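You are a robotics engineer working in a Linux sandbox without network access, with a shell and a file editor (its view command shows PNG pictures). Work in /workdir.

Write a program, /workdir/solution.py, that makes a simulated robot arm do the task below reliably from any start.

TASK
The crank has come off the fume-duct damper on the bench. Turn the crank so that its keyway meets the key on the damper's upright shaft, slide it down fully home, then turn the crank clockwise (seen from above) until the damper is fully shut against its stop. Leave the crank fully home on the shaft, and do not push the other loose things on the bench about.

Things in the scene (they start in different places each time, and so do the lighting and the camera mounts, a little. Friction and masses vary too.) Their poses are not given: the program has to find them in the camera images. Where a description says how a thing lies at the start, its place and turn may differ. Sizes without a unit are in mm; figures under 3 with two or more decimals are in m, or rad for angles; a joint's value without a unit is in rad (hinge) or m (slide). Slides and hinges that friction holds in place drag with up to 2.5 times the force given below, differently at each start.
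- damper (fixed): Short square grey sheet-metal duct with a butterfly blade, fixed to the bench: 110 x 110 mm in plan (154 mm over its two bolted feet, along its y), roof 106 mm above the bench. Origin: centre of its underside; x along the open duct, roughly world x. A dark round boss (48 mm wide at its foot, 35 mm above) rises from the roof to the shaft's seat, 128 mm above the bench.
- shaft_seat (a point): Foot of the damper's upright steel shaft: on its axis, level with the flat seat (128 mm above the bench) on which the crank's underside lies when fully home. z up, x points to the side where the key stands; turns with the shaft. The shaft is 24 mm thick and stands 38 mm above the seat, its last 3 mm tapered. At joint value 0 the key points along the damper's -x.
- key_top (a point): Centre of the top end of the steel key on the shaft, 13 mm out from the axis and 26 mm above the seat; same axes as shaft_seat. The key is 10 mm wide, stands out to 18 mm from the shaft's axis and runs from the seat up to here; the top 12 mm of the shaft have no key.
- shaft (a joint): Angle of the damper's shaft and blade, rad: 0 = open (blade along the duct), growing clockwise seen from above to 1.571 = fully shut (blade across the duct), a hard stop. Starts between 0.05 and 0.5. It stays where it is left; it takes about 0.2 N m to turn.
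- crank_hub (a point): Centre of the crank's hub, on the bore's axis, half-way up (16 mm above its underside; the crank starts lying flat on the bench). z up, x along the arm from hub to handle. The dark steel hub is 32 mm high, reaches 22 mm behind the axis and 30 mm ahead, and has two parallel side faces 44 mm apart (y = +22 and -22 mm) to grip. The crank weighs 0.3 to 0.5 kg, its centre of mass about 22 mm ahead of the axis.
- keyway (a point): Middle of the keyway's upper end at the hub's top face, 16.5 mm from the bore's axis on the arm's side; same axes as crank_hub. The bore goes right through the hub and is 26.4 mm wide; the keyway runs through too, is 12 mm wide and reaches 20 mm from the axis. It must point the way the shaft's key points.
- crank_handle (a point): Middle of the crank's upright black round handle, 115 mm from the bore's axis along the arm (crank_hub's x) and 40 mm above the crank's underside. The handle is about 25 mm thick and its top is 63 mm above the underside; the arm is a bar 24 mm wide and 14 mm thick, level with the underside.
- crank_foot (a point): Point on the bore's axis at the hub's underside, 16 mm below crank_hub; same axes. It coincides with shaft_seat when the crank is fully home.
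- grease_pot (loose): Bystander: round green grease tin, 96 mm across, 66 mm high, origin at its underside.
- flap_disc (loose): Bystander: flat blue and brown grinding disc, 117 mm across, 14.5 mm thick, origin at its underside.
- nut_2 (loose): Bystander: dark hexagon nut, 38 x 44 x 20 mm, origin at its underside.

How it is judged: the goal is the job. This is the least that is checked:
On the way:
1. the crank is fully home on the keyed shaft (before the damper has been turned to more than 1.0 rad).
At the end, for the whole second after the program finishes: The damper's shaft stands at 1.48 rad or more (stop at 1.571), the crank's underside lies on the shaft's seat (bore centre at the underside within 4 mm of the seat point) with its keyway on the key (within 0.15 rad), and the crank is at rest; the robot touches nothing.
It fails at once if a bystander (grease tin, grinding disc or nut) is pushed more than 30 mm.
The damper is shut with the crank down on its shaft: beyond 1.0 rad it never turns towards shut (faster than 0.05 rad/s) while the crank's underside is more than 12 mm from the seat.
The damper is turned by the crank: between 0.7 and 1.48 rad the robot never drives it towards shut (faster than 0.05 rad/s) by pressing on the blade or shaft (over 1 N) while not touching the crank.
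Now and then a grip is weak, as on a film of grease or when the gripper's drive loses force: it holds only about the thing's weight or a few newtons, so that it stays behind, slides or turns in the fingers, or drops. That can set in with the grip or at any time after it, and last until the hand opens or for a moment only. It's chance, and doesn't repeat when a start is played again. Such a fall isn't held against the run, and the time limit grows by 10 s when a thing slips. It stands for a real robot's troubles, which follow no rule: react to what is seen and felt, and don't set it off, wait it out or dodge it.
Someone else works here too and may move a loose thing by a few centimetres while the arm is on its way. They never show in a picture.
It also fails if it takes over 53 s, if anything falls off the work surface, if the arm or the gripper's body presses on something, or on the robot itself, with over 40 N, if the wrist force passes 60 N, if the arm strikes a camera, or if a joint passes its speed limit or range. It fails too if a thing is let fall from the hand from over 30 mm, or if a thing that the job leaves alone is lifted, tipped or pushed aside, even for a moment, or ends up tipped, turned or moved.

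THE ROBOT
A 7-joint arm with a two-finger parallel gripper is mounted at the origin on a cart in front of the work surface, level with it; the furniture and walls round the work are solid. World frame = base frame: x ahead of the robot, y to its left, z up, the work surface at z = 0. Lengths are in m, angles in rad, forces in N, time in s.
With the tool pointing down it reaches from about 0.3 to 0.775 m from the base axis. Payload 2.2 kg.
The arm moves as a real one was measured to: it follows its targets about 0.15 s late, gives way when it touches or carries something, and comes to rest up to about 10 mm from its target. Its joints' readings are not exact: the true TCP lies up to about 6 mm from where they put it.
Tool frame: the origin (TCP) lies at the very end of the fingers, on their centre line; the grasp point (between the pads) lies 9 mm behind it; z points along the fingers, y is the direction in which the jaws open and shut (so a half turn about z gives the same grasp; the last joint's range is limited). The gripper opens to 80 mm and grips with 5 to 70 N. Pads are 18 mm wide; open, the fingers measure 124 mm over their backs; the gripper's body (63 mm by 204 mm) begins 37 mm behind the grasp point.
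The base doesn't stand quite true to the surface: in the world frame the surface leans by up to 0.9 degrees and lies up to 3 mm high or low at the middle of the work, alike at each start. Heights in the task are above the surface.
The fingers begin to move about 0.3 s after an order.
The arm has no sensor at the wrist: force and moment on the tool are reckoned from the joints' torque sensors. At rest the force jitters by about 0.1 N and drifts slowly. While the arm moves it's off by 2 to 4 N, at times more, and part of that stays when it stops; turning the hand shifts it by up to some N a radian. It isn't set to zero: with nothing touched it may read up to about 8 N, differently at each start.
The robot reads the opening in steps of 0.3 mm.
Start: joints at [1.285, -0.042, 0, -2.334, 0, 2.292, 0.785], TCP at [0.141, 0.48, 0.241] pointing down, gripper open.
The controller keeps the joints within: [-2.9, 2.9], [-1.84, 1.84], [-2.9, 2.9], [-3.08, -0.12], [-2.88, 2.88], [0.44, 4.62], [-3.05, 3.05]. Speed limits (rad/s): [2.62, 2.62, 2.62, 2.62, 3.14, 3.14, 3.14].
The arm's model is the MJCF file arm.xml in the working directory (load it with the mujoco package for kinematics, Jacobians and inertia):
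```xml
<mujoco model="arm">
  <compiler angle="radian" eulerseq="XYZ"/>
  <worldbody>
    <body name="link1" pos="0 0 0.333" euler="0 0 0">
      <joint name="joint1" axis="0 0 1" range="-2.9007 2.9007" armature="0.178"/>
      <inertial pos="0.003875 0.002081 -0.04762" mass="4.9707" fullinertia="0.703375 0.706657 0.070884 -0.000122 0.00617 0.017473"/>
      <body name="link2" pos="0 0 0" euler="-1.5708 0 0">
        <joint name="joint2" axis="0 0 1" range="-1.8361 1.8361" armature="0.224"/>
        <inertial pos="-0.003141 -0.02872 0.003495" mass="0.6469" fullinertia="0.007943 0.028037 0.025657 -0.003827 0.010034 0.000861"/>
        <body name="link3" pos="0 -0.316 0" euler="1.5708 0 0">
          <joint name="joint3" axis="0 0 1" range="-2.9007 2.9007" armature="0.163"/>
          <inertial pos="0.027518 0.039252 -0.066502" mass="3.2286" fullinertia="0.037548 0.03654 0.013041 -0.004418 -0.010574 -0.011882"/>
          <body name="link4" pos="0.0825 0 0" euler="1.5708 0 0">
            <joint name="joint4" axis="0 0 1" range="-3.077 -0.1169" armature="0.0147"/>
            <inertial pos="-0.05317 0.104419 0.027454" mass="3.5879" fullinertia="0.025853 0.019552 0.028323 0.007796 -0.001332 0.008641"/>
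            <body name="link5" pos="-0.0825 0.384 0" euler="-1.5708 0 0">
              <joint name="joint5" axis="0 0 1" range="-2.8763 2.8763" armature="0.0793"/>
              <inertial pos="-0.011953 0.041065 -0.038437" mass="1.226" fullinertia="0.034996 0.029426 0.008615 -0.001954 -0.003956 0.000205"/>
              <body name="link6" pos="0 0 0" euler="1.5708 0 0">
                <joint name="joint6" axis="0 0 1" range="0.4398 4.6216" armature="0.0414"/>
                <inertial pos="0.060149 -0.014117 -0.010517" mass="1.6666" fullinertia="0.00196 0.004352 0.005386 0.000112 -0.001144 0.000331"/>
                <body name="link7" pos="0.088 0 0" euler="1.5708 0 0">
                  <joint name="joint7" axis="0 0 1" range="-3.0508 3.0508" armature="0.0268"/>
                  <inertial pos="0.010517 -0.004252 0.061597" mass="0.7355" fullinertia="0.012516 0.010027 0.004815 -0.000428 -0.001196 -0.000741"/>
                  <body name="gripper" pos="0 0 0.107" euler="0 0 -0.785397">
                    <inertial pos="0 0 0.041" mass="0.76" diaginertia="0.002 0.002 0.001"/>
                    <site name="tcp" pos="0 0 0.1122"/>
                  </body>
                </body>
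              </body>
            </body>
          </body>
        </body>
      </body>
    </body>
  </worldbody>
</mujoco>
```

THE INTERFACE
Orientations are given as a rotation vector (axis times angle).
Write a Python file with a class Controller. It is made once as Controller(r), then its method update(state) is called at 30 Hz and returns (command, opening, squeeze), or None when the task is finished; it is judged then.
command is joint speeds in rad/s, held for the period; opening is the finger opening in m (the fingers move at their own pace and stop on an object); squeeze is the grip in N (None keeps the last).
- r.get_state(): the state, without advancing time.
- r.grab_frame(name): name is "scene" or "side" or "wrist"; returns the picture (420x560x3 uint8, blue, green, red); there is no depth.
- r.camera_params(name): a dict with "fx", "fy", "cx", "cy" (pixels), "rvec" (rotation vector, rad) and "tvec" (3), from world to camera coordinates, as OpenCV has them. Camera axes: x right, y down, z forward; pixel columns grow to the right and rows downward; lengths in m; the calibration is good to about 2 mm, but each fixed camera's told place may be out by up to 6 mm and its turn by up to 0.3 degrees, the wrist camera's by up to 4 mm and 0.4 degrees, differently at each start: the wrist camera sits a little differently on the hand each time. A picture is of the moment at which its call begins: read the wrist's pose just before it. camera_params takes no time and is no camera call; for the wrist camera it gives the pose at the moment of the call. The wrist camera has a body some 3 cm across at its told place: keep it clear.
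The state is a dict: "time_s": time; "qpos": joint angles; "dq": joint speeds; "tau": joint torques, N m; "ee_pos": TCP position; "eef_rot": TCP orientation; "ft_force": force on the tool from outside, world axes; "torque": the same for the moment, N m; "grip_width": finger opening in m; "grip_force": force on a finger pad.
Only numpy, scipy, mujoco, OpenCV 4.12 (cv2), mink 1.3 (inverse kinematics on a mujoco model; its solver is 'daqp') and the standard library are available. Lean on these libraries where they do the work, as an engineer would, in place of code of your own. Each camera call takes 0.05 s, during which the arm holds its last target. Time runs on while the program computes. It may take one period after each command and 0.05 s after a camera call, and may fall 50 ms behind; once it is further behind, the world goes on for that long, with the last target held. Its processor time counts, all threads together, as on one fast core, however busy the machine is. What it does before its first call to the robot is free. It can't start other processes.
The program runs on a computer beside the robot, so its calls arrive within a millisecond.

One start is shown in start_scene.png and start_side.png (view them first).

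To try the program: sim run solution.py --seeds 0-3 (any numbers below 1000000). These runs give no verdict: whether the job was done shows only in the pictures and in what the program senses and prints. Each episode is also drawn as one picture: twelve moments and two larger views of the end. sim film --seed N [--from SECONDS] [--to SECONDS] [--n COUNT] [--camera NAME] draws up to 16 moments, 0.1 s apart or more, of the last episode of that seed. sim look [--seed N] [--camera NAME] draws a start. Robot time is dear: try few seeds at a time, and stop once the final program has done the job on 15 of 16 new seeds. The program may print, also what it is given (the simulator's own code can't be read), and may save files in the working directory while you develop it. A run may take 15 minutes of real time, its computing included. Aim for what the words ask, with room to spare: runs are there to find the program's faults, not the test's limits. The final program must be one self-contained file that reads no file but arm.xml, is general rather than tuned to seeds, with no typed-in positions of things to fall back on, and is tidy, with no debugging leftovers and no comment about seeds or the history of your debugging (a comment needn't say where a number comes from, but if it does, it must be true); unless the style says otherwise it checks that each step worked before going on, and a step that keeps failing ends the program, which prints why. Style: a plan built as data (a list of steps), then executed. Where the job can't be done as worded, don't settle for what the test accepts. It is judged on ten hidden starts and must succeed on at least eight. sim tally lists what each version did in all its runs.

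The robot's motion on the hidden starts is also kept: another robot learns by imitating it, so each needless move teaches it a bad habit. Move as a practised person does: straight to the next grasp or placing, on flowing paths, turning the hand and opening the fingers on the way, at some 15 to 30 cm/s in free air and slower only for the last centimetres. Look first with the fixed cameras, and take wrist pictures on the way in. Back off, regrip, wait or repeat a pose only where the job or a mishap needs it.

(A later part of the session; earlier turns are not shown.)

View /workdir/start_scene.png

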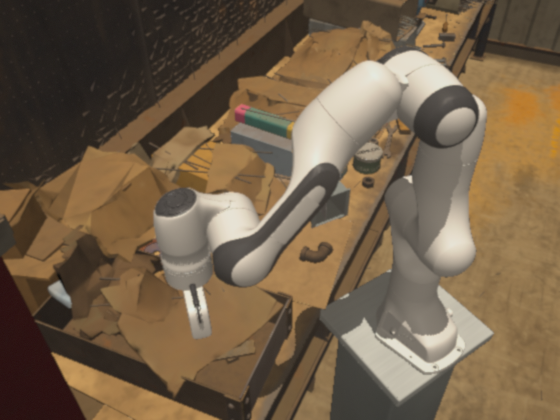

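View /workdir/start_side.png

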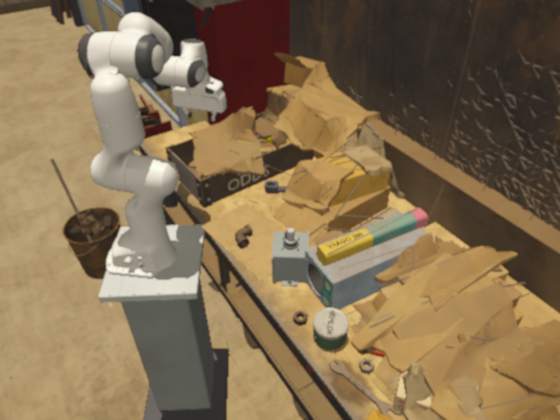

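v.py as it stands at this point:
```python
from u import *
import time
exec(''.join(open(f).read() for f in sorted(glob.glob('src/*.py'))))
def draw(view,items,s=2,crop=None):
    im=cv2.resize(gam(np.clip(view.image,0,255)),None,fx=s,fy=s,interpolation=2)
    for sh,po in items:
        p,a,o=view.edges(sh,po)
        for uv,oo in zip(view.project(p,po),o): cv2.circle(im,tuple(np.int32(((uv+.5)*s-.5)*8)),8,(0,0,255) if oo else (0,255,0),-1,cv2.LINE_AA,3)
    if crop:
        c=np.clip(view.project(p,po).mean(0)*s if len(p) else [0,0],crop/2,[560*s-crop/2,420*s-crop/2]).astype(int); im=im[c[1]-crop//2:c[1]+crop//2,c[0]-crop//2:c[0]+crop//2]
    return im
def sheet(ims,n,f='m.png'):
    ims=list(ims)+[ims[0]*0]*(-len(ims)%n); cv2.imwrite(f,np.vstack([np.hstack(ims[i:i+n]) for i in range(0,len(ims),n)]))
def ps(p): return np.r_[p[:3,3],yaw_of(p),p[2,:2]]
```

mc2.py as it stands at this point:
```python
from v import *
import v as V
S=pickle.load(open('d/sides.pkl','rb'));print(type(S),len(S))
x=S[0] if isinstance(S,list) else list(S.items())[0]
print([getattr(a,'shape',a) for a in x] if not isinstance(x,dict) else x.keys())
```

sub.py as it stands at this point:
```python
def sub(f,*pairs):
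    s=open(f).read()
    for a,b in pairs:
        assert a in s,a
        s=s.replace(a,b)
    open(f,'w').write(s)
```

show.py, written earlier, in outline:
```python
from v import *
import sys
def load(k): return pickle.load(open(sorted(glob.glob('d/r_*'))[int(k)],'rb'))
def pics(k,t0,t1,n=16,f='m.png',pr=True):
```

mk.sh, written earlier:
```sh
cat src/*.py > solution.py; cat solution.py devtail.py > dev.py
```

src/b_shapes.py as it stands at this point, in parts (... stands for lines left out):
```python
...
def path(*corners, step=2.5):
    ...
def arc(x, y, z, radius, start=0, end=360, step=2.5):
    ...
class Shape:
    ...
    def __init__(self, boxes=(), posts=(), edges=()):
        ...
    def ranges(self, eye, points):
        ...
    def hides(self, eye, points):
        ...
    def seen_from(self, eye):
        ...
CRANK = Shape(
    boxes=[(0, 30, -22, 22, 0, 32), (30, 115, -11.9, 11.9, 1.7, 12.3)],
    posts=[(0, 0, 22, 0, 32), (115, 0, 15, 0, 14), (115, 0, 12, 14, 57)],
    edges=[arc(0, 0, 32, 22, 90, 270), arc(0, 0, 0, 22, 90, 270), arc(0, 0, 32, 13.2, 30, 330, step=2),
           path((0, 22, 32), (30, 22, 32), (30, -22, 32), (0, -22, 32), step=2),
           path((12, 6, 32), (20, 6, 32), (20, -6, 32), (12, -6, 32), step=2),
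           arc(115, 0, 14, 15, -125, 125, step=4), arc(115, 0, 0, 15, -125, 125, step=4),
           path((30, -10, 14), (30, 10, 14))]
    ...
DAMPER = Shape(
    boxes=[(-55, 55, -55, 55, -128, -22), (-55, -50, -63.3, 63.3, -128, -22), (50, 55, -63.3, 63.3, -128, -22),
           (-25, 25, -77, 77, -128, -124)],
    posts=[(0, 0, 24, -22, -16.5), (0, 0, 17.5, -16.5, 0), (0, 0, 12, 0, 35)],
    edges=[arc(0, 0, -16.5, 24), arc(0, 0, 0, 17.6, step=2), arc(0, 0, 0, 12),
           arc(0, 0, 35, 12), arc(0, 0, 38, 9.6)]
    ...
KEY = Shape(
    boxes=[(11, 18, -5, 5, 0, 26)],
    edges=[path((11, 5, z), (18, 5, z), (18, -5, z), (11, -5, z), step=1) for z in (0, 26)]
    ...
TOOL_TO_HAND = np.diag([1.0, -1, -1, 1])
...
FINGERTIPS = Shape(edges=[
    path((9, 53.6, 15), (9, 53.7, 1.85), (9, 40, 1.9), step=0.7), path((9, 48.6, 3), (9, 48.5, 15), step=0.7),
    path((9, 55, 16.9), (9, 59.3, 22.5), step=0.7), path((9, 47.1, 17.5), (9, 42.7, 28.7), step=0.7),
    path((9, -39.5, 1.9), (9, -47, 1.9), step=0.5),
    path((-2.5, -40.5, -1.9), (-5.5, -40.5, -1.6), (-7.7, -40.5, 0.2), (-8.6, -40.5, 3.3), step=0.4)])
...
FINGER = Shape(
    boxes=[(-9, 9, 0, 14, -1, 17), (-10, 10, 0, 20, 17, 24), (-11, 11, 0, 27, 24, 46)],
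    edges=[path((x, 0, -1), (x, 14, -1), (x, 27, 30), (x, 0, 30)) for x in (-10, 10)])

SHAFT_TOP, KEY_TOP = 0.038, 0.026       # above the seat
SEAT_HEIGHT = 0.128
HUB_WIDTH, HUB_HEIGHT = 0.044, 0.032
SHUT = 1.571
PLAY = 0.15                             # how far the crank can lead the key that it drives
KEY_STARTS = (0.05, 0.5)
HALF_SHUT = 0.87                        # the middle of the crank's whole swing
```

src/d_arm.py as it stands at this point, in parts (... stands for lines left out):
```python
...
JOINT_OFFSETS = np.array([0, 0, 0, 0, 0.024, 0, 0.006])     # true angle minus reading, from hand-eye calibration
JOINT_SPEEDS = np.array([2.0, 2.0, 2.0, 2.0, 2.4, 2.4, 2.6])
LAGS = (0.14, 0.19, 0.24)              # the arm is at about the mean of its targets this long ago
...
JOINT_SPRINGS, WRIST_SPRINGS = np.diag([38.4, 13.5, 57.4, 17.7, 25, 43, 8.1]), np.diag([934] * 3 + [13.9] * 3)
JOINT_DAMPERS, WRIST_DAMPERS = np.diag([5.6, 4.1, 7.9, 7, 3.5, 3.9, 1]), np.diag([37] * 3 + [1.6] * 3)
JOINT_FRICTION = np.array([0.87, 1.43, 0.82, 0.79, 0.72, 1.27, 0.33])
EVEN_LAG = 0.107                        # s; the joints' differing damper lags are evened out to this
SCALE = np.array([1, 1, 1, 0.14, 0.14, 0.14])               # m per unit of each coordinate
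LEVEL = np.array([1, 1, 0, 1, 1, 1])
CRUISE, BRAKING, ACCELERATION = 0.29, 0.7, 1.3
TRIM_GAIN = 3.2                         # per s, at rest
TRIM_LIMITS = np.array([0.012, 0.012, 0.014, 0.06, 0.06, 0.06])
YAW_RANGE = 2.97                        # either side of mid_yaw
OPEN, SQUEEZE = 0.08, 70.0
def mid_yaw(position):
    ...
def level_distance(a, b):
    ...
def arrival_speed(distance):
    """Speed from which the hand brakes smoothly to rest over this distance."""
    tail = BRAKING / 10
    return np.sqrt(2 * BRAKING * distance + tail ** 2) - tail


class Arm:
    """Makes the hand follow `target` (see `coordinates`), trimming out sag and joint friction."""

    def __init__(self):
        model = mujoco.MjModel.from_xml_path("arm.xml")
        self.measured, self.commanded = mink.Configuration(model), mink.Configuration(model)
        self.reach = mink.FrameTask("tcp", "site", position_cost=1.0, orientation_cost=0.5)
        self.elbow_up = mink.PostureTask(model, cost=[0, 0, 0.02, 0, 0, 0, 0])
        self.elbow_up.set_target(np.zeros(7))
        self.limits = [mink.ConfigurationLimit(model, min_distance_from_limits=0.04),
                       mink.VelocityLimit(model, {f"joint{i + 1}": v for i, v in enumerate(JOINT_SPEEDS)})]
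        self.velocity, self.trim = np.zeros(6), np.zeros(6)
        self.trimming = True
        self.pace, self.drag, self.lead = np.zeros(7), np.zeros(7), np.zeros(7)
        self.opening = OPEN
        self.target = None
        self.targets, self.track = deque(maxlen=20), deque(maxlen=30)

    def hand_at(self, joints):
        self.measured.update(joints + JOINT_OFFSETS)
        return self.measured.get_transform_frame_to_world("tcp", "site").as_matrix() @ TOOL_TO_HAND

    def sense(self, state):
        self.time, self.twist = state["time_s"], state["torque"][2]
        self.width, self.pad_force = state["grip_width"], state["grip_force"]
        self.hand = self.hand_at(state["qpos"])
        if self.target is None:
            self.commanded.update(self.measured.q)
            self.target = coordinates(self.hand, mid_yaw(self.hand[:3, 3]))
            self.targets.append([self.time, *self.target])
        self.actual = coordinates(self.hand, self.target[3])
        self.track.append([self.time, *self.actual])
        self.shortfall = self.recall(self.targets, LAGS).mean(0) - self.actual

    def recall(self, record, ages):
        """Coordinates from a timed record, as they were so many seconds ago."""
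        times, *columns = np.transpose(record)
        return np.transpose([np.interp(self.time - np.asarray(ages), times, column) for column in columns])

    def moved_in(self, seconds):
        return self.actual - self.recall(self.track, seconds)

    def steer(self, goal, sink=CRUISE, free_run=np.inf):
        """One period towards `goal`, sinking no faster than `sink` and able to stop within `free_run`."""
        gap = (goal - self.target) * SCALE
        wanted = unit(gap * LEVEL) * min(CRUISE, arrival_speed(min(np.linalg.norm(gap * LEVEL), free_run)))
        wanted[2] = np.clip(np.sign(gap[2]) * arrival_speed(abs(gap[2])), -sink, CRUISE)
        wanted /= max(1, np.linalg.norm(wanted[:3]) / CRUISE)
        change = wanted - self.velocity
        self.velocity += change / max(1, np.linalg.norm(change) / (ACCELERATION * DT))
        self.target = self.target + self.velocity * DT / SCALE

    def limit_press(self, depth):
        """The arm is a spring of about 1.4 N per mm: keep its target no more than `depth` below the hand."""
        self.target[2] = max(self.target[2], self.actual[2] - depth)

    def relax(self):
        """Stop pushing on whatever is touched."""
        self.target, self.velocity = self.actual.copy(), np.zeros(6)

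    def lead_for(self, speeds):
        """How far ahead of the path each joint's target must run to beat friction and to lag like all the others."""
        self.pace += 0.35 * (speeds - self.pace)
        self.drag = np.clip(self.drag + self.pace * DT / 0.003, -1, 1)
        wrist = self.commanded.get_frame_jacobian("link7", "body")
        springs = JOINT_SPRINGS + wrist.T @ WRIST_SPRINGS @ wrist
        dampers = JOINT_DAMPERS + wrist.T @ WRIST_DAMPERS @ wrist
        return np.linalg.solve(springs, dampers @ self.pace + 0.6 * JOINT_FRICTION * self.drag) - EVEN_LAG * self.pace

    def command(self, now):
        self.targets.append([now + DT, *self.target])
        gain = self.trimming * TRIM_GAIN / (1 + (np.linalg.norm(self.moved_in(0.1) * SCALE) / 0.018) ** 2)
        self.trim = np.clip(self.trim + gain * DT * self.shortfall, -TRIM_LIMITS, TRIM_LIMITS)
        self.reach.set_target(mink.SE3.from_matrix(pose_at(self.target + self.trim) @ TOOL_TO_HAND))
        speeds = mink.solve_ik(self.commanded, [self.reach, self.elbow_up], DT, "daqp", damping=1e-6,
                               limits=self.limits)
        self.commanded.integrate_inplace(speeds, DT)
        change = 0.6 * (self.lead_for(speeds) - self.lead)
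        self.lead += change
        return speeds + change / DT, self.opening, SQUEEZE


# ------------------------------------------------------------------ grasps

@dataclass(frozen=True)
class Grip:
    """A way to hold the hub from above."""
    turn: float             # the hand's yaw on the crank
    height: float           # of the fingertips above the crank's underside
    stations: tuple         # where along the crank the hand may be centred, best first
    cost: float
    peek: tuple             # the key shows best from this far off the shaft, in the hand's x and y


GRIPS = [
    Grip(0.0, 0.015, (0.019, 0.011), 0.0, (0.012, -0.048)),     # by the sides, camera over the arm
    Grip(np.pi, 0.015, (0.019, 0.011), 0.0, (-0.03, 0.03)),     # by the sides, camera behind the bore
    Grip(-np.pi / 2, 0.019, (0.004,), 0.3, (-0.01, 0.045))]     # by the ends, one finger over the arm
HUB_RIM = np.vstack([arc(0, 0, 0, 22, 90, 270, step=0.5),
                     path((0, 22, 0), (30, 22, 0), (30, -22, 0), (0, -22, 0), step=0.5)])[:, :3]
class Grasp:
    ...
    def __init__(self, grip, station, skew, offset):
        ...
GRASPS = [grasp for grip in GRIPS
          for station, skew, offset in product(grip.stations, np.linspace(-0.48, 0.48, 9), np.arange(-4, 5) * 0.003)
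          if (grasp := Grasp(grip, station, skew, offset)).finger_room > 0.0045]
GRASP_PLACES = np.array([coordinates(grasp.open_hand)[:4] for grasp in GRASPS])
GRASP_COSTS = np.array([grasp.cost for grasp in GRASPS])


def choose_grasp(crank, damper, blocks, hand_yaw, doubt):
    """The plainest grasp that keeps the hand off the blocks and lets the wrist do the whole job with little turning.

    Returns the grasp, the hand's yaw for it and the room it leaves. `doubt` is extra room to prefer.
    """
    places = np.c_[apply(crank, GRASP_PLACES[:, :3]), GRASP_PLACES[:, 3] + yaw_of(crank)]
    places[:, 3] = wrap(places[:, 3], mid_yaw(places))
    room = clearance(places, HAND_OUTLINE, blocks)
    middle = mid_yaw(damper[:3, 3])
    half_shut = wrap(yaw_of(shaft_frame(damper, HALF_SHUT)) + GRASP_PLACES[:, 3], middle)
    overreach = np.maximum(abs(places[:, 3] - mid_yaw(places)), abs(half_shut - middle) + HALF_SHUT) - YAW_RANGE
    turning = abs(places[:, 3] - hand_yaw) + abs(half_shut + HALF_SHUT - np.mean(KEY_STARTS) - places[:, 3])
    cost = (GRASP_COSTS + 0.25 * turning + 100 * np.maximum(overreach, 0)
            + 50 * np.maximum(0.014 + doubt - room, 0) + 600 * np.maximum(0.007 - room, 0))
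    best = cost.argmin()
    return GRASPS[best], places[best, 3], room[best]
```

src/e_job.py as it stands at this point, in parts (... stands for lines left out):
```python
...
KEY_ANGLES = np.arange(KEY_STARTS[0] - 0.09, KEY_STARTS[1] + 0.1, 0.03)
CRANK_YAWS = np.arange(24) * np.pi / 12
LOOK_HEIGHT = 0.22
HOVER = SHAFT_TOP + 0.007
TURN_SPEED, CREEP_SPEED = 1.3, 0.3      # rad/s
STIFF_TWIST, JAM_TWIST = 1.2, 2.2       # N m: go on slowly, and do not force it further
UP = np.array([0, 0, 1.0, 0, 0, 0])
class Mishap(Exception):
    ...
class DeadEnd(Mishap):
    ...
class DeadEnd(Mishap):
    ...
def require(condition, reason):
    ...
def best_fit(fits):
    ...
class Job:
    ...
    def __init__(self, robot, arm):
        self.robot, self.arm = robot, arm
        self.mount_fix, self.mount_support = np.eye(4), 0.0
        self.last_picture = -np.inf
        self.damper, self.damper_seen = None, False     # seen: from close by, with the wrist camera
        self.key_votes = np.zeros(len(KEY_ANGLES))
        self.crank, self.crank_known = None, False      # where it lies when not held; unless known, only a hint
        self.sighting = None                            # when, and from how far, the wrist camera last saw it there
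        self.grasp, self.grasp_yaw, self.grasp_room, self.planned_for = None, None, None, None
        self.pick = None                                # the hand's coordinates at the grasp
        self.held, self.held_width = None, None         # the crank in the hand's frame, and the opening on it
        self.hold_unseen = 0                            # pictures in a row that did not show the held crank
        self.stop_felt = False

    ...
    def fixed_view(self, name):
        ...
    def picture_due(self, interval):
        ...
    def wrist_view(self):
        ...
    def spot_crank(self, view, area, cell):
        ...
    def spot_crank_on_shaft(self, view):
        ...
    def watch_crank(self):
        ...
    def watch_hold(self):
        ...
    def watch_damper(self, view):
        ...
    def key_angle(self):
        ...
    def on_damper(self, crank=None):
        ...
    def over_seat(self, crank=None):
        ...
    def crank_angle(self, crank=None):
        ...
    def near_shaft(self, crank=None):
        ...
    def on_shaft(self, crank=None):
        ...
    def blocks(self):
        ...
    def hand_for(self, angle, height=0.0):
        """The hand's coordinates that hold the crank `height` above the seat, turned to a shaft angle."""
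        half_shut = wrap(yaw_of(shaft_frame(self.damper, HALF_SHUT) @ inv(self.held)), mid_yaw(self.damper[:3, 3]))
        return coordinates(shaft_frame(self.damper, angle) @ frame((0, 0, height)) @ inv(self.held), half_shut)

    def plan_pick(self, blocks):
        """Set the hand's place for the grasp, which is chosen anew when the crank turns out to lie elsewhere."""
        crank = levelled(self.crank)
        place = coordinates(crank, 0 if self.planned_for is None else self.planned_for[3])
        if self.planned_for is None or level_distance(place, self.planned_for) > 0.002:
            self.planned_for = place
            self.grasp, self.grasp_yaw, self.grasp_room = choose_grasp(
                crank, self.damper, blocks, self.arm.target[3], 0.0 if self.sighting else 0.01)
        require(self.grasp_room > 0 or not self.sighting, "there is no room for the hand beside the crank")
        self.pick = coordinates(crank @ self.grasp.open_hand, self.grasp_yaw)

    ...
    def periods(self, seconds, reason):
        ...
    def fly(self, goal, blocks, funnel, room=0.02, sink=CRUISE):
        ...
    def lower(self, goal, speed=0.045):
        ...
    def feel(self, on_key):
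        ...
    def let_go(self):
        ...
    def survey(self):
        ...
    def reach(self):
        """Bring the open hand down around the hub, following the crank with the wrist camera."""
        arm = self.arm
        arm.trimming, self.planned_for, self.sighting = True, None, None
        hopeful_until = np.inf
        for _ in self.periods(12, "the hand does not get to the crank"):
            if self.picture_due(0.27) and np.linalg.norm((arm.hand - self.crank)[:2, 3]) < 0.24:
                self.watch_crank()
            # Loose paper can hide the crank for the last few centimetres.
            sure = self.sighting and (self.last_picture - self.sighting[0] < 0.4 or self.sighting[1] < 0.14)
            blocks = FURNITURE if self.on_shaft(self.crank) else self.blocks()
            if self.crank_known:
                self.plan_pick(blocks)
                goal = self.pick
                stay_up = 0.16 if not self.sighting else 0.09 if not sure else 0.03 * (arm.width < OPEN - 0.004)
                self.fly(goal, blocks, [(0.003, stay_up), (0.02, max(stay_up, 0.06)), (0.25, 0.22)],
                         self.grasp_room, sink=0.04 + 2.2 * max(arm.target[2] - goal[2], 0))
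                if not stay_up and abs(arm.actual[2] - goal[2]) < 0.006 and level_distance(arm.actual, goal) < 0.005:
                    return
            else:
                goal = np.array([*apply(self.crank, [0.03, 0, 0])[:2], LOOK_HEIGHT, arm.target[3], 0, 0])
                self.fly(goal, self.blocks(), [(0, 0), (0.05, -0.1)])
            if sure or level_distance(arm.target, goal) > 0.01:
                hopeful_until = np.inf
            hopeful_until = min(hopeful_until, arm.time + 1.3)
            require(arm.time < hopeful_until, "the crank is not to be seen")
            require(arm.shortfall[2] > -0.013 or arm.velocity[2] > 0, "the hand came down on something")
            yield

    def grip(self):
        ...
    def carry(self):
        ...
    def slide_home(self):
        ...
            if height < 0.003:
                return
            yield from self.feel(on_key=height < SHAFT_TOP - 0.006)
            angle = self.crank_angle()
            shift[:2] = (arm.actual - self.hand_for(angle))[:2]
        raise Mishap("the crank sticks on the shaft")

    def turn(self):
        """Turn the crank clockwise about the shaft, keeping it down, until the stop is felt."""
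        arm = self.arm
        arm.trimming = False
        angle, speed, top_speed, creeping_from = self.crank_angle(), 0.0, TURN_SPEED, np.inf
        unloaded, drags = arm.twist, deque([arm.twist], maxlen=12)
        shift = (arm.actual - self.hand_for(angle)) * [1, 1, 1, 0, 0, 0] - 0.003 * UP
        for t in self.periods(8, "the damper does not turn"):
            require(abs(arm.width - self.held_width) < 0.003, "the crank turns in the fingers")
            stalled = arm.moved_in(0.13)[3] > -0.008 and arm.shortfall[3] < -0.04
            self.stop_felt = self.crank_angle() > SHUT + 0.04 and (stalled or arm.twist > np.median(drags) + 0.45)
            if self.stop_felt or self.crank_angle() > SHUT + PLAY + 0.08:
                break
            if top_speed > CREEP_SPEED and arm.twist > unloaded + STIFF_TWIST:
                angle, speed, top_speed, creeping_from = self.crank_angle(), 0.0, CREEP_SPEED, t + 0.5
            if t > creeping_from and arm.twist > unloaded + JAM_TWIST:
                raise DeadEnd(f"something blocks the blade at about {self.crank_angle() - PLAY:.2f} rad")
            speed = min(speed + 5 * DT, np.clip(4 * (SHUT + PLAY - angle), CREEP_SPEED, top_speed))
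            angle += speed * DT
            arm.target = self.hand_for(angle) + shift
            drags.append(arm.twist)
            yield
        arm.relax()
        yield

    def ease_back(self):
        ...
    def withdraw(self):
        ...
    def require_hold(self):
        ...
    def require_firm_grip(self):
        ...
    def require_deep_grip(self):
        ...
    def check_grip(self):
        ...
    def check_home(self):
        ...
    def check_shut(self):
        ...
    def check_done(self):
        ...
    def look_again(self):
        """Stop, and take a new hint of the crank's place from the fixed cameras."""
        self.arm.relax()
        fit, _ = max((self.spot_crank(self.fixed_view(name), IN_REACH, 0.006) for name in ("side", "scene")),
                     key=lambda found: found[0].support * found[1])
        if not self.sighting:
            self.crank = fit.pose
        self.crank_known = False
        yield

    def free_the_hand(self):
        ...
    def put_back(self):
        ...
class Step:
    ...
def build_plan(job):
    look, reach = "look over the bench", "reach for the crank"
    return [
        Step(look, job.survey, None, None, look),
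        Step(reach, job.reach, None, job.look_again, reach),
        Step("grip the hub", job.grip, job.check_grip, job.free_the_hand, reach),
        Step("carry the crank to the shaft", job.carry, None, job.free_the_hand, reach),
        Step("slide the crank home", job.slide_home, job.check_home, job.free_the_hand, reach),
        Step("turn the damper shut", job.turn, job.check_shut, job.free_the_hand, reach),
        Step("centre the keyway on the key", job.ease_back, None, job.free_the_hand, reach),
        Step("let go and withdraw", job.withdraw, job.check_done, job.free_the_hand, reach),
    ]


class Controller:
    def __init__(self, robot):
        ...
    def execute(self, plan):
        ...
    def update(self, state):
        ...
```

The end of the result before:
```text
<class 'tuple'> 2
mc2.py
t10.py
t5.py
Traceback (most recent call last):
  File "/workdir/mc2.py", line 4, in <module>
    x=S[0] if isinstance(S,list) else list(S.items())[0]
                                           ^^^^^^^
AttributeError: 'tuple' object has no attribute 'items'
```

```bash
cd /workdir && cat t10.py; grep -n sides t5.py; ls pics | grep look | tr '\n' ' '
```

```text
from show import *
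fr=P1[1][1]
print(tri((fr[0][2],(220+376/4,140+372/4)),(fr[7][2],(140+(1640-880)/4,90+207/4))),tri((fr[0][2],(220+402/4,140+410/4)),(fr[7][2],(140+(1676-880)/4,90+178/4))))
print('grey top corner',tri((fr[0][2],(220+325/4,140+390/4)),(fr[7][2],(140+(1645-880)/4,90+282/4))))
p,W=pickle.load(open('d/sides.pkl','rb'));S=apply(inv(BENCH_AXES),[.483,-.130,0]);box=np.array([block(BENCH_AXES,S[0],1,-.6,S[1],.1)]);rng=np.random.default_rng(0);n=ok=0
for _ in range(3000):
    x,y,w,a0=rng.uniform([.425,-.165,-.3,.05],[.452,-.018,.3,.5]);an=np.arange(a0,1.57,.03);g=gaps(np.stack([x+np.outer(np.cos(w-an),np.linspace(.02,.05,8)),y+np.outer(np.sin(w-an),np.linspace(.02,.05,8))],-1),box).min((1,2))
    if g[0]>.001: n+=1;ok+=g.min()>-.0005
print(1-ok/n)
25:sheet(o,10);pickle.dump((p,W),open('d/sides.pkl','wb'))
look_1.png look_10.png look_11.png look_12.png look_13.png look_14.png look_15.png look_16.png look_17.png look_18.png look_19.png look_2.png look_20.png look_21.png look_22.png look_23.png look_24.png look_25.png look_26.png look_27.png look_28.png look_29.png look_3.png look_30.png look_31.png look_32.png look_33.png look_34.png look_35.png look_36.png look_37.png look_38.png look_39.png look_4.png look_40.png look_41.png look_42.png look_43.png look_44.png look_45.png look_46.png look_47.png look_48.png look_49.png look_5.png look_50.png look_51.png look_52.png look_53.png look_54.png look_55.png look_56.png look_57.png look_58.png look_59.png look_6.png look_60.png look_61.png look_62.png look_63.png look_64.png look_65.png look_66.png look_67.png look_68.png look_69.png look_7.png look_70.png look_71.png look_72.png look_8.png look_9.png
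```

```bash
cd /workdir && cat > mc2.py <<'E'
from v import *
p,W=pickle.load(open('d/sides.pkl','rb'));print(len(W),np.shape(W[0]) if not isinstance(W,dict) else list(W)[:3])
class R:
    def __init__(s,im):s.im=im
    def grab_frame(s,n):return s.im
    def camera_params(s,n):return p
out=[]
for i,im in (W.items() if isinstance(W,dict) else enumerate(W)):
    j=Job(R(im),None)
    try: list(j.survey())
    except Mishap: continue
    if not j.crank_known: continue
    c=levelled(j.crank);g,y,room=choose_grasp(c,j.damper,j.blocks(),0.5,0)
    b=inv(BENCH_AXES)@c
    out.append([i,*coordinates(c)[[0,1,3]],b[1,3],wrap(yaw_of(b)),room,GRIPS.index(g.grip),*coordinates(j.damper)[[0,1,3]]])
out=np.array(out);np.save('d/starts.npy',out);print(out[np.argsort(out[:,6])][:20].round(3),len(out))
E
python mc2.py
```

```text
60 (420, 560, 3)
[[58.     0.444  0.387 -2.351  0.069 -2.951 -0.018  2.     0.442 -0.046 -0.133]
 [ 3.     0.396  0.35  -1.678  0.066 -2.278  0.006  0.     0.43  -0.151 -0.013]
 [55.     0.438  0.352 -2.436  0.044 -3.037  0.007  2.     0.442 -0.039 -0.075]
 [50.     0.443  0.354 -2.334  0.042 -2.934  0.007  2.     0.429 -0.117  0.265]
 [12.     0.364  0.327 -0.497  0.065 -1.097  0.007  0.     0.436 -0.142  0.15 ]
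 [34.     0.399  0.26   0.885 -0.01   0.284  0.008  2.     0.435 -0.138  0.015]
 [38.     0.346  0.337 -0.397  0.083 -0.997  0.009  0.     0.448 -0.101  0.117]
 [20.     0.364  0.309 -0.181  0.049 -0.781  0.01   0.     0.435 -0.105 -0.007]
 [19.     0.431  0.317 -2.653  0.018  3.03   0.01   2.     0.446 -0.068 -0.214]
 [59.     0.427  0.366 -1.755  0.06  -2.355  0.01   0.     0.442 -0.017  0.001]
 [14.     0.414  0.255  2.483 -0.024  1.883  0.01   1.     0.439 -0.06  -0.232]
 [27.     0.436  0.345  1.876  0.039  1.276  0.011  1.     0.443 -0.065  0.027]
 [35.     0.434  0.363 -1.49   0.055 -2.09   0.011  0.     0.439 -0.05   0.144]
 [22.     0.348  0.308 -0.488  0.057 -1.088  0.011  0.     0.44  -0.126  0.121]
 [51.     0.359  0.325  0.021  0.066 -0.579  0.012  2.     0.447 -0.035 -0.15 ]
 [44.     0.427  0.249  2.803 -0.036  2.203  0.013  1.     0.437 -0.074  0.103]
 [ 0.     0.446  0.255  2.84  -0.041  2.24   0.013  1.     0.452 -0.091 -0.235]
 [46.     0.374  0.321 -0.433  0.054 -1.033  0.013  0.     0.447 -0.04   0.282]
 [29.     0.405  0.262  2.21  -0.013  1.611  0.014  1.     0.437 -0.077 -0.145]
 [49.     0.346  0.289  0.027  0.043 -0.573  0.014  2.     0.441 -0.045  0.079]] 41
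```

```bash
cd /workdir && cat > mc3.py <<'E'
from v import *
o=np.load('d/starts.npy')
for d in(0,.022,.04,.05,.06,.07):
    c=o[:,1:3]+d*np.c_[np.cos(o[:,3]),np.sin(o[:,3])];print(d,c.min(0),c.max(0),c.std(0))
rng=np.random.default_rng(0)
G4=Grip(np.pi/2,.019,(.004,),.3,(0,0))
g4=[g for st,sk,of in product(G4.stations,np.linspace(-.48,.48,9),np.arange(-4,5)*.003) if (g:=Grasp(G4,st,sk,of)).finger_room>.0045]
P4=np.array([coordinates(g.open_hand)[:4] for g in g4])
def shift(P,d): Q=P.copy();Q[:,1]+=d;return Q
E2=GRASP_PLACES[[g.grip is GRIPS[2] for g in GRASPS]]
sets=[GRASP_PLACES,np.r_[GRASP_PLACES,P4],np.r_[GRASP_PLACES,P4,shift(P4,.005),shift(P4,-.005),shift(E2,.005),shift(E2,-.005)]]
res=[]
while len(res)<1200:
    w=rng.uniform(-np.pi,np.pi);c=rng.uniform([.36,.24],[.45,.36])
    k=on_bench(*(c-.05*np.array([np.cos(w),np.sin(w)])),w)
    if gaps(apply(k,CRANK_OUTLINE),FURNITURE).min()<.008: continue
    if rng.random()<.4:
        a=rng.uniform(0,6.28);k[:2,3]+=.025*np.array([np.cos(a),np.sin(a)])
        if gaps(apply(k,CRANK_OUTLINE),FURNITURE).min()<.003: continue
    r=[]
    for P in sets:
        pl=np.c_[apply(k,P[:,:3]),P[:,3]+w];ok=abs(wrap(pl[:,3],mid_yaw(pl))-mid_yaw(pl))<2.99
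        r.append(clearance(pl[ok],HAND_OUTLINE,FURNITURE).max())
    b=inv(BENCH_AXES)@k;res.append([*r,b[0,3],b[1,3],yaw_of(b)])
r=np.array(res)
for m in(0,.003,.006):print(m,(r[:,:3]>m).mean(0))
b=r[r[:,2]<.002];print(b[np.argsort(b[:,5])].round(3))
E
python mc3.py
```

```text
0 [0.3462 0.2277] [0.4456 0.3875] [0.0304 0.0423]
0.022 [0.3665 0.2467] [0.4355 0.3718] [0.0205 0.032 ]
0.04 [0.3599 0.2615] [0.4369 0.3836] [0.019  0.0266]
0.05 [0.3502 0.2639] [0.4403 0.3931] [0.0216 0.0256]
0.06 [0.3405 0.2662] [0.4448 0.4026] [0.0259 0.0262]
0.07 [0.3307 0.2685] [0.4493 0.4122] [0.0312 0.0284]
0 [0.95   0.995  0.9992]
0.003 [0.9317 0.99   0.9933]
0.006 [0.9158 0.985  0.9883]
[[-0.006 -0.002  0.002  0.587  0.081 -2.435]
 [ 0.001  0.001  0.001  0.482  0.088 -0.847]
 [-0.007 -0.007 -0.003  0.453  0.088 -0.68 ]
 [-0.005 -0.002  0.002  0.464 -0.082  0.846]]
```

```bash
cd /workdir && cat > e.py <<'E'
from sub import sub
sub('src/b_shapes.py',("HALF_SHUT = 0.87                        # the middle of the crank's whole swing\n",""))
sub('src/d_arm.py',
("""    Grip(-np.pi / 2, 0.019, (0.004,), 0.3, (-0.01, 0.045))]     # by the ends, one finger over the arm
""","""    Grip(-np.pi / 2, 0.019, (0.004,), 0.3, (-0.01, 0.045)),     # by the ends, one finger over the arm
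    Grip(np.pi / 2, 0.019, (0.004,), 0.3, (-0.035, -0.045))]    # the same, camera on the other side
"""),
('''def choose_grasp(crank, damper, blocks, hand_yaw, doubt):
    """The plainest grasp that keeps the hand off the blocks and lets the wrist do the whole job with little turning.

    Returns the grasp, the hand's yaw for it and the room it leaves. `doubt` is extra room to prefer.
    """''','''def choose_grasp(crank, damper, angle, blocks, hand_yaw, doubt):
    """The plainest grasp that keeps the hand off the blocks and lets the wrist do the job with little turning.

    `angle` is about where the shaft stands, and `doubt` is extra room to prefer. Returns the grasp,
    the room it leaves, and the hand's yaw at the grasp and on the shaft at shaft angle 0.
    """'''),
("""    half_shut = wrap(yaw_of(shaft_frame(damper, HALF_SHUT)) + GRASP_PLACES[:, 3], middle)
    overreach = np.maximum(abs(places[:, 3] - mid_yaw(places)), abs(half_shut - middle) + HALF_SHUT) - YAW_RANGE
    turning = abs(places[:, 3] - hand_yaw) + abs(half_shut + HALF_SHUT - np.mean(KEY_STARTS) - places[:, 3])
    cost = (GRASP_COSTS + 0.25 * turning + 100 * np.maximum(overreach, 0)
""","""    fitting = wrap(yaw_of(shaft_frame(damper, angle)) + GRASP_PLACES[:, 3], middle)
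    overreach = np.maximum(abs(places[:, 3] - mid_yaw(places)), abs(fitting - middle) + 0.25) - YAW_RANGE
    needs_regrip = fitting + angle - (SHUT + PLAY + 0.05) < middle - YAW_RANGE
    turning = abs(places[:, 3] - hand_yaw) + abs(fitting - places[:, 3])
    cost = (GRASP_COSTS + 0.25 * turning + 2.5 * needs_regrip + 100 * np.maximum(overreach, 0)
"""),
("    return GRASPS[best], places[best, 3], room[best]","    return GRASPS[best], room[best], places[best, 3], fitting[best] + angle"))
sub('src/e_job.py',
("""        self.grasp, self.grasp_yaw, self.grasp_room, self.planned_for = None, None, None, None
""","""        self.grasp, self.grasp_room, self.planned_for = None, None, None
        self.grasp_yaw, self.shaft_yaw = None, None     # the hand's, at the grasp and at shaft angle 0
"""),
("""        half_shut = wrap(yaw_of(shaft_frame(self.damper, HALF_SHUT) @ inv(self.held)), mid_yaw(self.damper[:3, 3]))
        return coordinates(shaft_frame(self.damper, angle) @ frame((0, 0, height)) @ inv(self.held), half_shut)
""","""        crank = shaft_frame(self.damper, angle) @ frame((0, 0, height))
        return coordinates(crank @ inv(self.held), self.shaft_yaw - angle)
"""),
("""            self.grasp, self.grasp_yaw, self.grasp_room = choose_grasp(
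                crank, self.damper, blocks,""","""            angle = self.crank_angle(crank) if self.on_shaft(crank) else np.mean(KEY_STARTS)
            self.grasp, self.grasp_room, self.grasp_yaw, self.shaft_yaw = choose_grasp(
                crank, self.damper, angle, blocks,"""),
("""            blocks = FURNITURE if self.on_shaft(self.crank) else self.blocks()
""","""            blocks, near, far = (FURNITURE, 0.04, 0.04) if self.on_shaft(self.crank) else (self.blocks(), 0.06, 0.22)
"""),
("(0.02, max(stay_up, 0.06)), (0.25, 0.22)]","(0.02, max(stay_up, near)), (0.25, max(stay_up, far))]"),
('''    def turn(self):''','''    def regrip(self):
        """A wall may have forced a grasp with which the wrist cannot finish the turn: only then take another."""
        if self.hand_for(SHUT + PLAY)[3] < mid_yaw(self.damper[:3, 3]) - YAW_RANGE:
            self.arm.relax()
            yield from self.let_go()
            yield from self.reach()
            yield from self.grip()
            self.check_grip()

    def turn(self):'''),
('''        Step("turn the damper shut"''','''        Step("have a hold that will finish the turn", job.regrip, job.check_home, job.free_the_hand, reach),
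        Step("turn the damper shut"'''))
E
python e.py && sh mk.sh && sim run dev.py --seeds 62
```

```text
seed 62: ran (17.95 s, 0.23 s of it while the program computed)
  peaks (forces smoothed over 0.04 s; joint_speed as a share of its limit): {'wrist_N': 9.26, 'joint_speed': 0.61}; upsets: ['crank was moved 25 mm at 1.6 s']
  printed:
      0.2 s  done: look over the bench
       0.2 grip 3 [ 0.013 -0.     0.019  1.571] w 0.0520 room 0.0041 [ 0.436  0.39  -0.008 -2.347]
       1.4 grip 3 [ 0.004 -0.     0.019  1.571] w 0.0520 room 0.0183 [ 0.449  0.391 -0.008 -2.446]
      3.5 s  done: reach for the crank
      4.2 s  done: grip the hub
      7.8 s  done: carry the crank to the shaft
      9.1 s  done: slide the crank home
       9.7 grip 1 [ 0.019 -0.     0.015 -3.142] w 0.0440 room 0.0804 [ 0.441 -0.052  0.127  2.623]
     13.1 s  done: have a hold that will finish the turn
     15.0 s  done: turn the damper shut
     15.4 s  done: centre the keyway on the key
     16.6 s  done: let go and withdraw
    The damper is shut. The crank's foot is 1.0 mm from the seat and its keyway points to 1.59 rad, as the camera sees it.
    d/r_1799225590.489.pkl mount 0.99 [ 3.  -1.9 -1.7] key 0.387 ptp 49 end [-0.2 -0.6 -0.8] 1.590 max 1.749 feel 0
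seed 62 drawn, picture: /workdir/pics/film_28_62.png
1 run
```

```bash
cd /workdir && python show.py t -1 9 13.3 4; python show.py p -1 6 13 12
```

View /workdir/m.png

```text
9.00 lower    [ 0.436 -0.051  0.146 -2.095] sh [ 0  0  0  1  0 -3] F [ 5  2 10] Mz 0.04 w 51.5 g 70 seat [-0.5  0.  -0.6] a 0.387 key 0.39
9.13 let_go   [ 0.438 -0.051  0.146 -2.095] sh [-1  0 -6  1  1  4] F [6 1 5] Mz 0.08 w 51.5 g 70 
9.32 let_go   [ 0.438 -0.051  0.146 -2.095] sh [-1  0 -8  1  1  4] F [7 2 3] Mz 0.09 w 51.5 g 70 
9.45 let_go   [ 0.438 -0.051  0.146 -2.095] sh [0 0 0 0 0 2] F [8 2 2] Mz 0.07 w 51.5 g 70 
9.58 let_go   [ 0.438 -0.051  0.145 -2.096] sh [0 0 0 1 0 1] F [8 1 0] Mz 0.08 w 57.6 g 0 
9.82 reach    [ 0.438 -0.051  0.145 -2.096] sh [0 0 0 1 0 1] F [8 1 0] Mz 0.08 w 78.3 g 0 
9.95 reach    [ 0.438 -0.051  0.146 -2.096] sh [0 0 1 1 0 1] F [8 1 0] Mz 0.06 w 80.0 g 0 
10.22 reach    [ 0.437 -0.051  0.168 -2.097] sh [ 1  1 10  2  2 -4] F [8 0 0] Mz 0.05 w 80.0 g 0 
10.40 reach    [ 0.437 -0.052  0.198 -2.099] sh [  1   1   5   5   4 -11] F [8 0 0] Mz 0.06 w 80.0 g 0 
10.53 reach    [ 0.438 -0.052  0.228 -2.086] sh [-1  2  3 -2  7 -6] F [ 8  0 -1] Mz 0.02 w 80.0 g 0 
10.72 reach    [ 0.438 -0.05   0.258 -1.991] sh [-1  0 -5 -1  7  7] F [7 0 1] Mz -0.05 w 80.0 g 0 
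10.85 reach    [ 0.436 -0.049  0.26  -1.868] sh [  0   0  -7 -20   6   7] F [8 0 1] Mz -0.06 w 80.0 g 0 
11.03 reach    [ 0.433 -0.048  0.24  -1.616] sh [  1   0 -11  10   3   7] F [7 2 0] Mz -0.06 w 80.0 g 0 
11.22 reach    [ 0.431 -0.046  0.21  -1.295] sh [  0   0  -6 -19   2   4] F [ 6  2 -1] Mz -0.00 w 80.0 g 0 
11.35 reach    [ 0.43  -0.045  0.195 -1.098] sh [-1  1 -4 15  1 -1] F [7 4 1] Mz -0.14 w 80.0 g 0 
11.53 reach    [ 0.427 -0.044  0.184 -0.838] sh [-1  1 -2 10  0 -4] F [6 4 0] Mz -0.12 w 80.0 g 0 
11.67 reach    [ 0.426 -0.043  0.182 -0.72 ] sh [-1  0 -2 15  1 -4] F [5 3 1] Mz -0.17 w 80.0 g 0 
11.85 reach    [ 0.424 -0.043  0.175 -0.606] sh [ 0  0 -3 13  1  2] F [5 4 0] Mz -0.17 w 80.0 g 0 
11.98 reach    [ 0.424 -0.043  0.165 -0.567] sh [ 0  0 -4  5  1  5] F [4 4 2] Mz -0.15 w 80.0 g 0 
12.17 reach    [ 0.424 -0.042  0.15  -0.542] sh [ 0 -1 -1  0 -1  2] F [6 4 0] Mz -0.21 w 80.0 g 0 
12.30 grip     [ 0.424 -0.042  0.144 -0.53 ] sh [ 0 -1  1 -3 -1  0] F [ 5  3 -1] Mz -0.18 w 80.0 g 0 
12.43 grip     [ 0.423 -0.042  0.14  -0.525] sh [ 1 -1  2 -2 -2 -3] F [ 5  4 -1] Mz -0.17 w 80.0 g 0 
12.57 grip     [ 0.423 -0.042  0.139 -0.524] sh [ 1 -1  2 -1 -2 -3] F [5 4 0] Mz -0.19 w 78.9 g 0 
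12.70 grip     [ 0.423 -0.043  0.139 -0.525] sh [ 1 -1  2  0 -2 -3] F [ 4  4 -1] Mz -0.16 w 67.5 g 0 
12.83 grip     [ 0.423 -0.044  0.139 -0.526] sh [ 1  0  2  2 -2 -3] F [4 4 0] Mz -0.17 w 54.4 g 0 
12.97 grip     [ 0.424 -0.043  0.139 -0.524] sh [ 1  0  2  0 -2 -2] F [4 4 2] Mz -0.10 w 43.6 g 70 
13.15 turn     [ 0.423 -0.043  0.139 -0.524] sh [ 1  0  2  0 -2 -2] F [3 4 2] Mz -0.11 w 43.6 g 70 seat [ 1.7 -1.5  1.4] a 0.395 key 0.39
13.28 turn     [ 0.423 -0.043  0.139 -0.53 ] sh [ 0  0  0  3  2 13] F [5 2 1] Mz -0.18 w 43.6 g 70 seat [ 1.4 -1.2  1.2] a 0.401 key 0.39
16 6.10 CRANK [ 0.415   0.1726  0.2116 -3.0534  0.013   0.0128] 0.94 121
17 6.35 CRANK [0.414  0.1143 0.2119 3.0682 0.0082 0.0095] 0.94 121
17 6.35 DAMPER [ 0.4401 -0.0531  0.1266 -0.1277  0.002  -0.0158] 0.80 44
19 6.78 CRANK [0.4114 0.0344 0.2125 2.8471 0.002  0.0051] 0.94 121
19 6.78 DAMPER [ 0.44   -0.0526  0.1272 -0.1314  0.0026 -0.0159] 0.96 283
20 7.00 CRANK [ 0.4143  0.0104  0.2138  2.7792 -0.006   0.0011] 0.94 121
20 7.00 DAMPER [ 0.4401 -0.0526  0.1271 -0.1317  0.0021 -0.0153] 0.97 327
22 7.43 CRANK [ 0.4361 -0.0391  0.2003  2.6634 -0.0198 -0.0032] 0.93 121
22 7.43 DAMPER [ 0.4401 -0.0525  0.127  -0.1315  0.0018 -0.0145] 0.96 348
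23 7.65 CRANK [ 0.4401 -0.0484  0.1834  2.6394 -0.0088  0.0019] 0.90 121
23 7.65 DAMPER [ 0.4401 -0.0525  0.1271 -0.1315  0.0021 -0.015 ] 0.97 307
25 9.68 CRANK [ 0.4407 -0.0522  0.1273  2.652  -0.0173  0.0049] 0.50 139
25 9.68 CRANK [ 0.4395 -0.0502  0.1268  2.7605 -0.0089  0.0136] 0.23 140
25 9.68 CRANK [ 0.4405 -0.0522  0.1272  2.6555 -0.0104  0.0077] 0.45 139
25 9.68 CRANK [ 0.439  -0.051   0.1277  2.4796 -0.0133  0.0127] 0.25 131
25 9.68 CRANK [ 0.4395 -0.052   0.153   2.8443 -0.0145  0.013 ] 0.18 64
25 9.68 CRANK [ 0.4398 -0.049   0.1555  2.6592 -0.0776  0.0743] 0.65 40
25 9.68 CRANK [ 0.4397 -0.0517  0.1529  2.3589 -0.0296  0.0053] 0.11 49
26 9.98 CRANK [ 0.4409 -0.0521  0.1268  2.6517 -0.0174  0.0065] 0.53 146
26 9.98 CRANK [ 0.439  -0.0511  0.1282  2.7827 -0.0073  0.016 ] 0.20 142
26 9.98 CRANK [ 0.4408 -0.0521  0.1268  2.6549 -0.0107  0.009 ] 0.51 145
26 9.98 CRANK [ 0.4389 -0.0511  0.128   2.4677 -0.0135  0.0128] 0.23 134
26 9.98 CRANK [ 0.4404 -0.0514  0.1529  2.8726 -0.008   0.017 ] 0.14 69
26 9.98 CRANK [ 0.4397 -0.0511  0.1539  2.5661 -0.0099  0.0195] 0.20 45
26 9.98 CRANK [ 0.4395 -0.0519  0.1534  2.3946 -0.0464  0.0394] 0.15 44
26 9.98 CRANK [ 0.4006 -0.0951 -0.0012 -0.2167  0.0045 -0.0161] 0.08 113
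28 10.57 CRANK [ 0.44   -0.0508  0.1233  2.6321 -0.0369  0.0146] 0.78 275
29 10.85 CRANK [ 0.4398 -0.0513  0.1231  2.6271 -0.0423  0.0163] 0.76 306
31 11.42 CRANK [ 0.4389 -0.0526  0.124   2.6101 -0.054   0.0231] 0.62 232
33 11.98 CRANK [ 0.4405 -0.0533  0.1259  2.6177 -0.075   0.0232] 0.58 195
```

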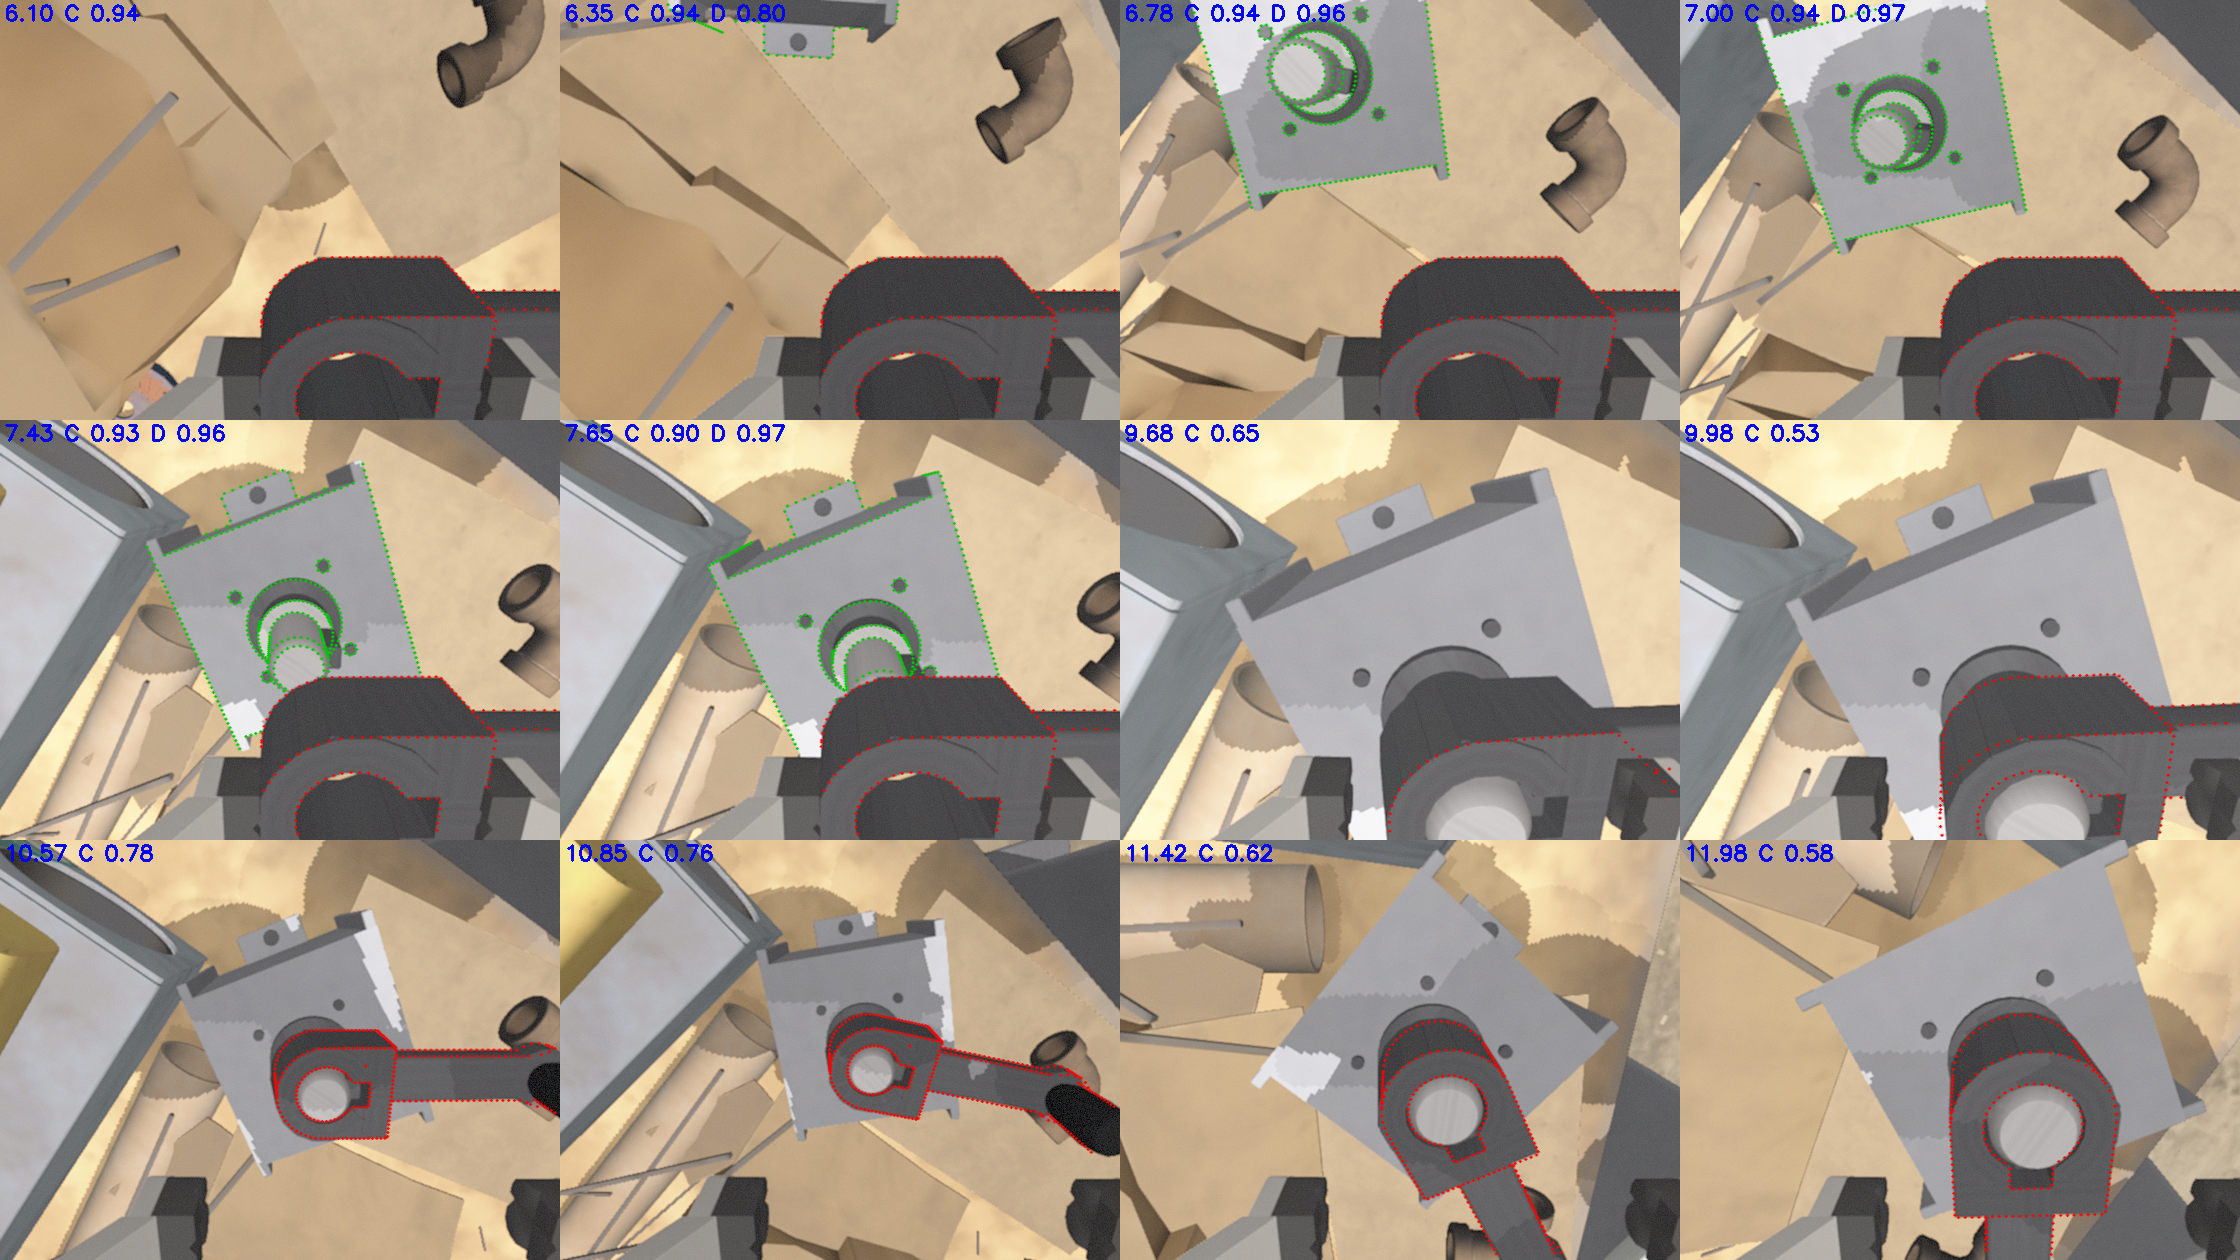

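```bash
cd /workdir && cat > e.py <<'E'
from sub import sub
sub('src/e_job.py',
("arm.trimming, self.planned_for, self.sighting = True, None, None","arm.trimming, self.planned_for = True, None"),
("""            yield from self.let_go()
            yield from self.reach()
""","""            yield from self.let_go()
            self.sighting = self.last_picture, 0.0
            yield from self.reach()
"""),
("""            self.crank = fit.pose
        self.crank_known = False
""","""            self.crank = fit.pose
        self.crank_known, self.sighting = False, None
"""),
("""        yield from self.let_go()
        self.crank_known = False
""","""        yield from self.let_go()
        self.crank_known, self.sighting = False, None
"""))
E
python e.py && sh mk.sh; cat > t1.py <<'E'
from show import *
for k in range(len(glob.glob('d/r_*'))):
    log,fr,fits=load(k);n=len(fr)-1
    print(k,log[-1]['ph'],['%.2f/%d'%(g['support'],g['count']) for g in fits if g['n']==n], [('%.2f'%g['support']) for g in fits if g['n']==n-1])
E
python t1.py
```

```text
0 execute ['0.54/148', '0.55/148'] ['0.56', '0.84']
1 execute ['0.48/259', '0.34/296', '0.90/269', '0.87/245', '0.19/276', '0.36/240', '0.47/227'] ['0.75']
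2 execute ['0.65/299'] ['0.83']
3 execute ['0.69/330'] ['0.88']
4 execute ['0.56/301', '0.58/298', '0.78/299', '0.79/298', '0.13/295', '0.14/271', '0.14/272'] ['0.68']
5 execute ['0.65/303'] ['0.86']
6 execute ['0.58/300', '0.36/297', '0.83/303', '0.83/302', '0.13/271', '0.27/286', '0.27/284'] ['0.79']
7 execute ['0.83/299'] ['0.86']
8 execute ['0.68/299'] ['0.78']
9 execute ['0.63/327'] ['0.81']
10 execute ['0.78/297'] ['0.79']
11 execute ['0.81/233'] ['0.73']
12 execute ['0.75/290'] ['0.78']
13 execute ['0.69/321'] ['0.92']
14 execute ['0.77/244'] ['0.87']
15 turn ['0.86/178'] ['0.84', '0.89']
16 execute ['0.86/177'] ['0.85', '0.89']
17 execute ['0.78/261'] ['0.42', '0.80', '0.81']
18 execute ['0.41/323'] ['0.89']
19 execute ['0.78/271'] ['0.80']
```

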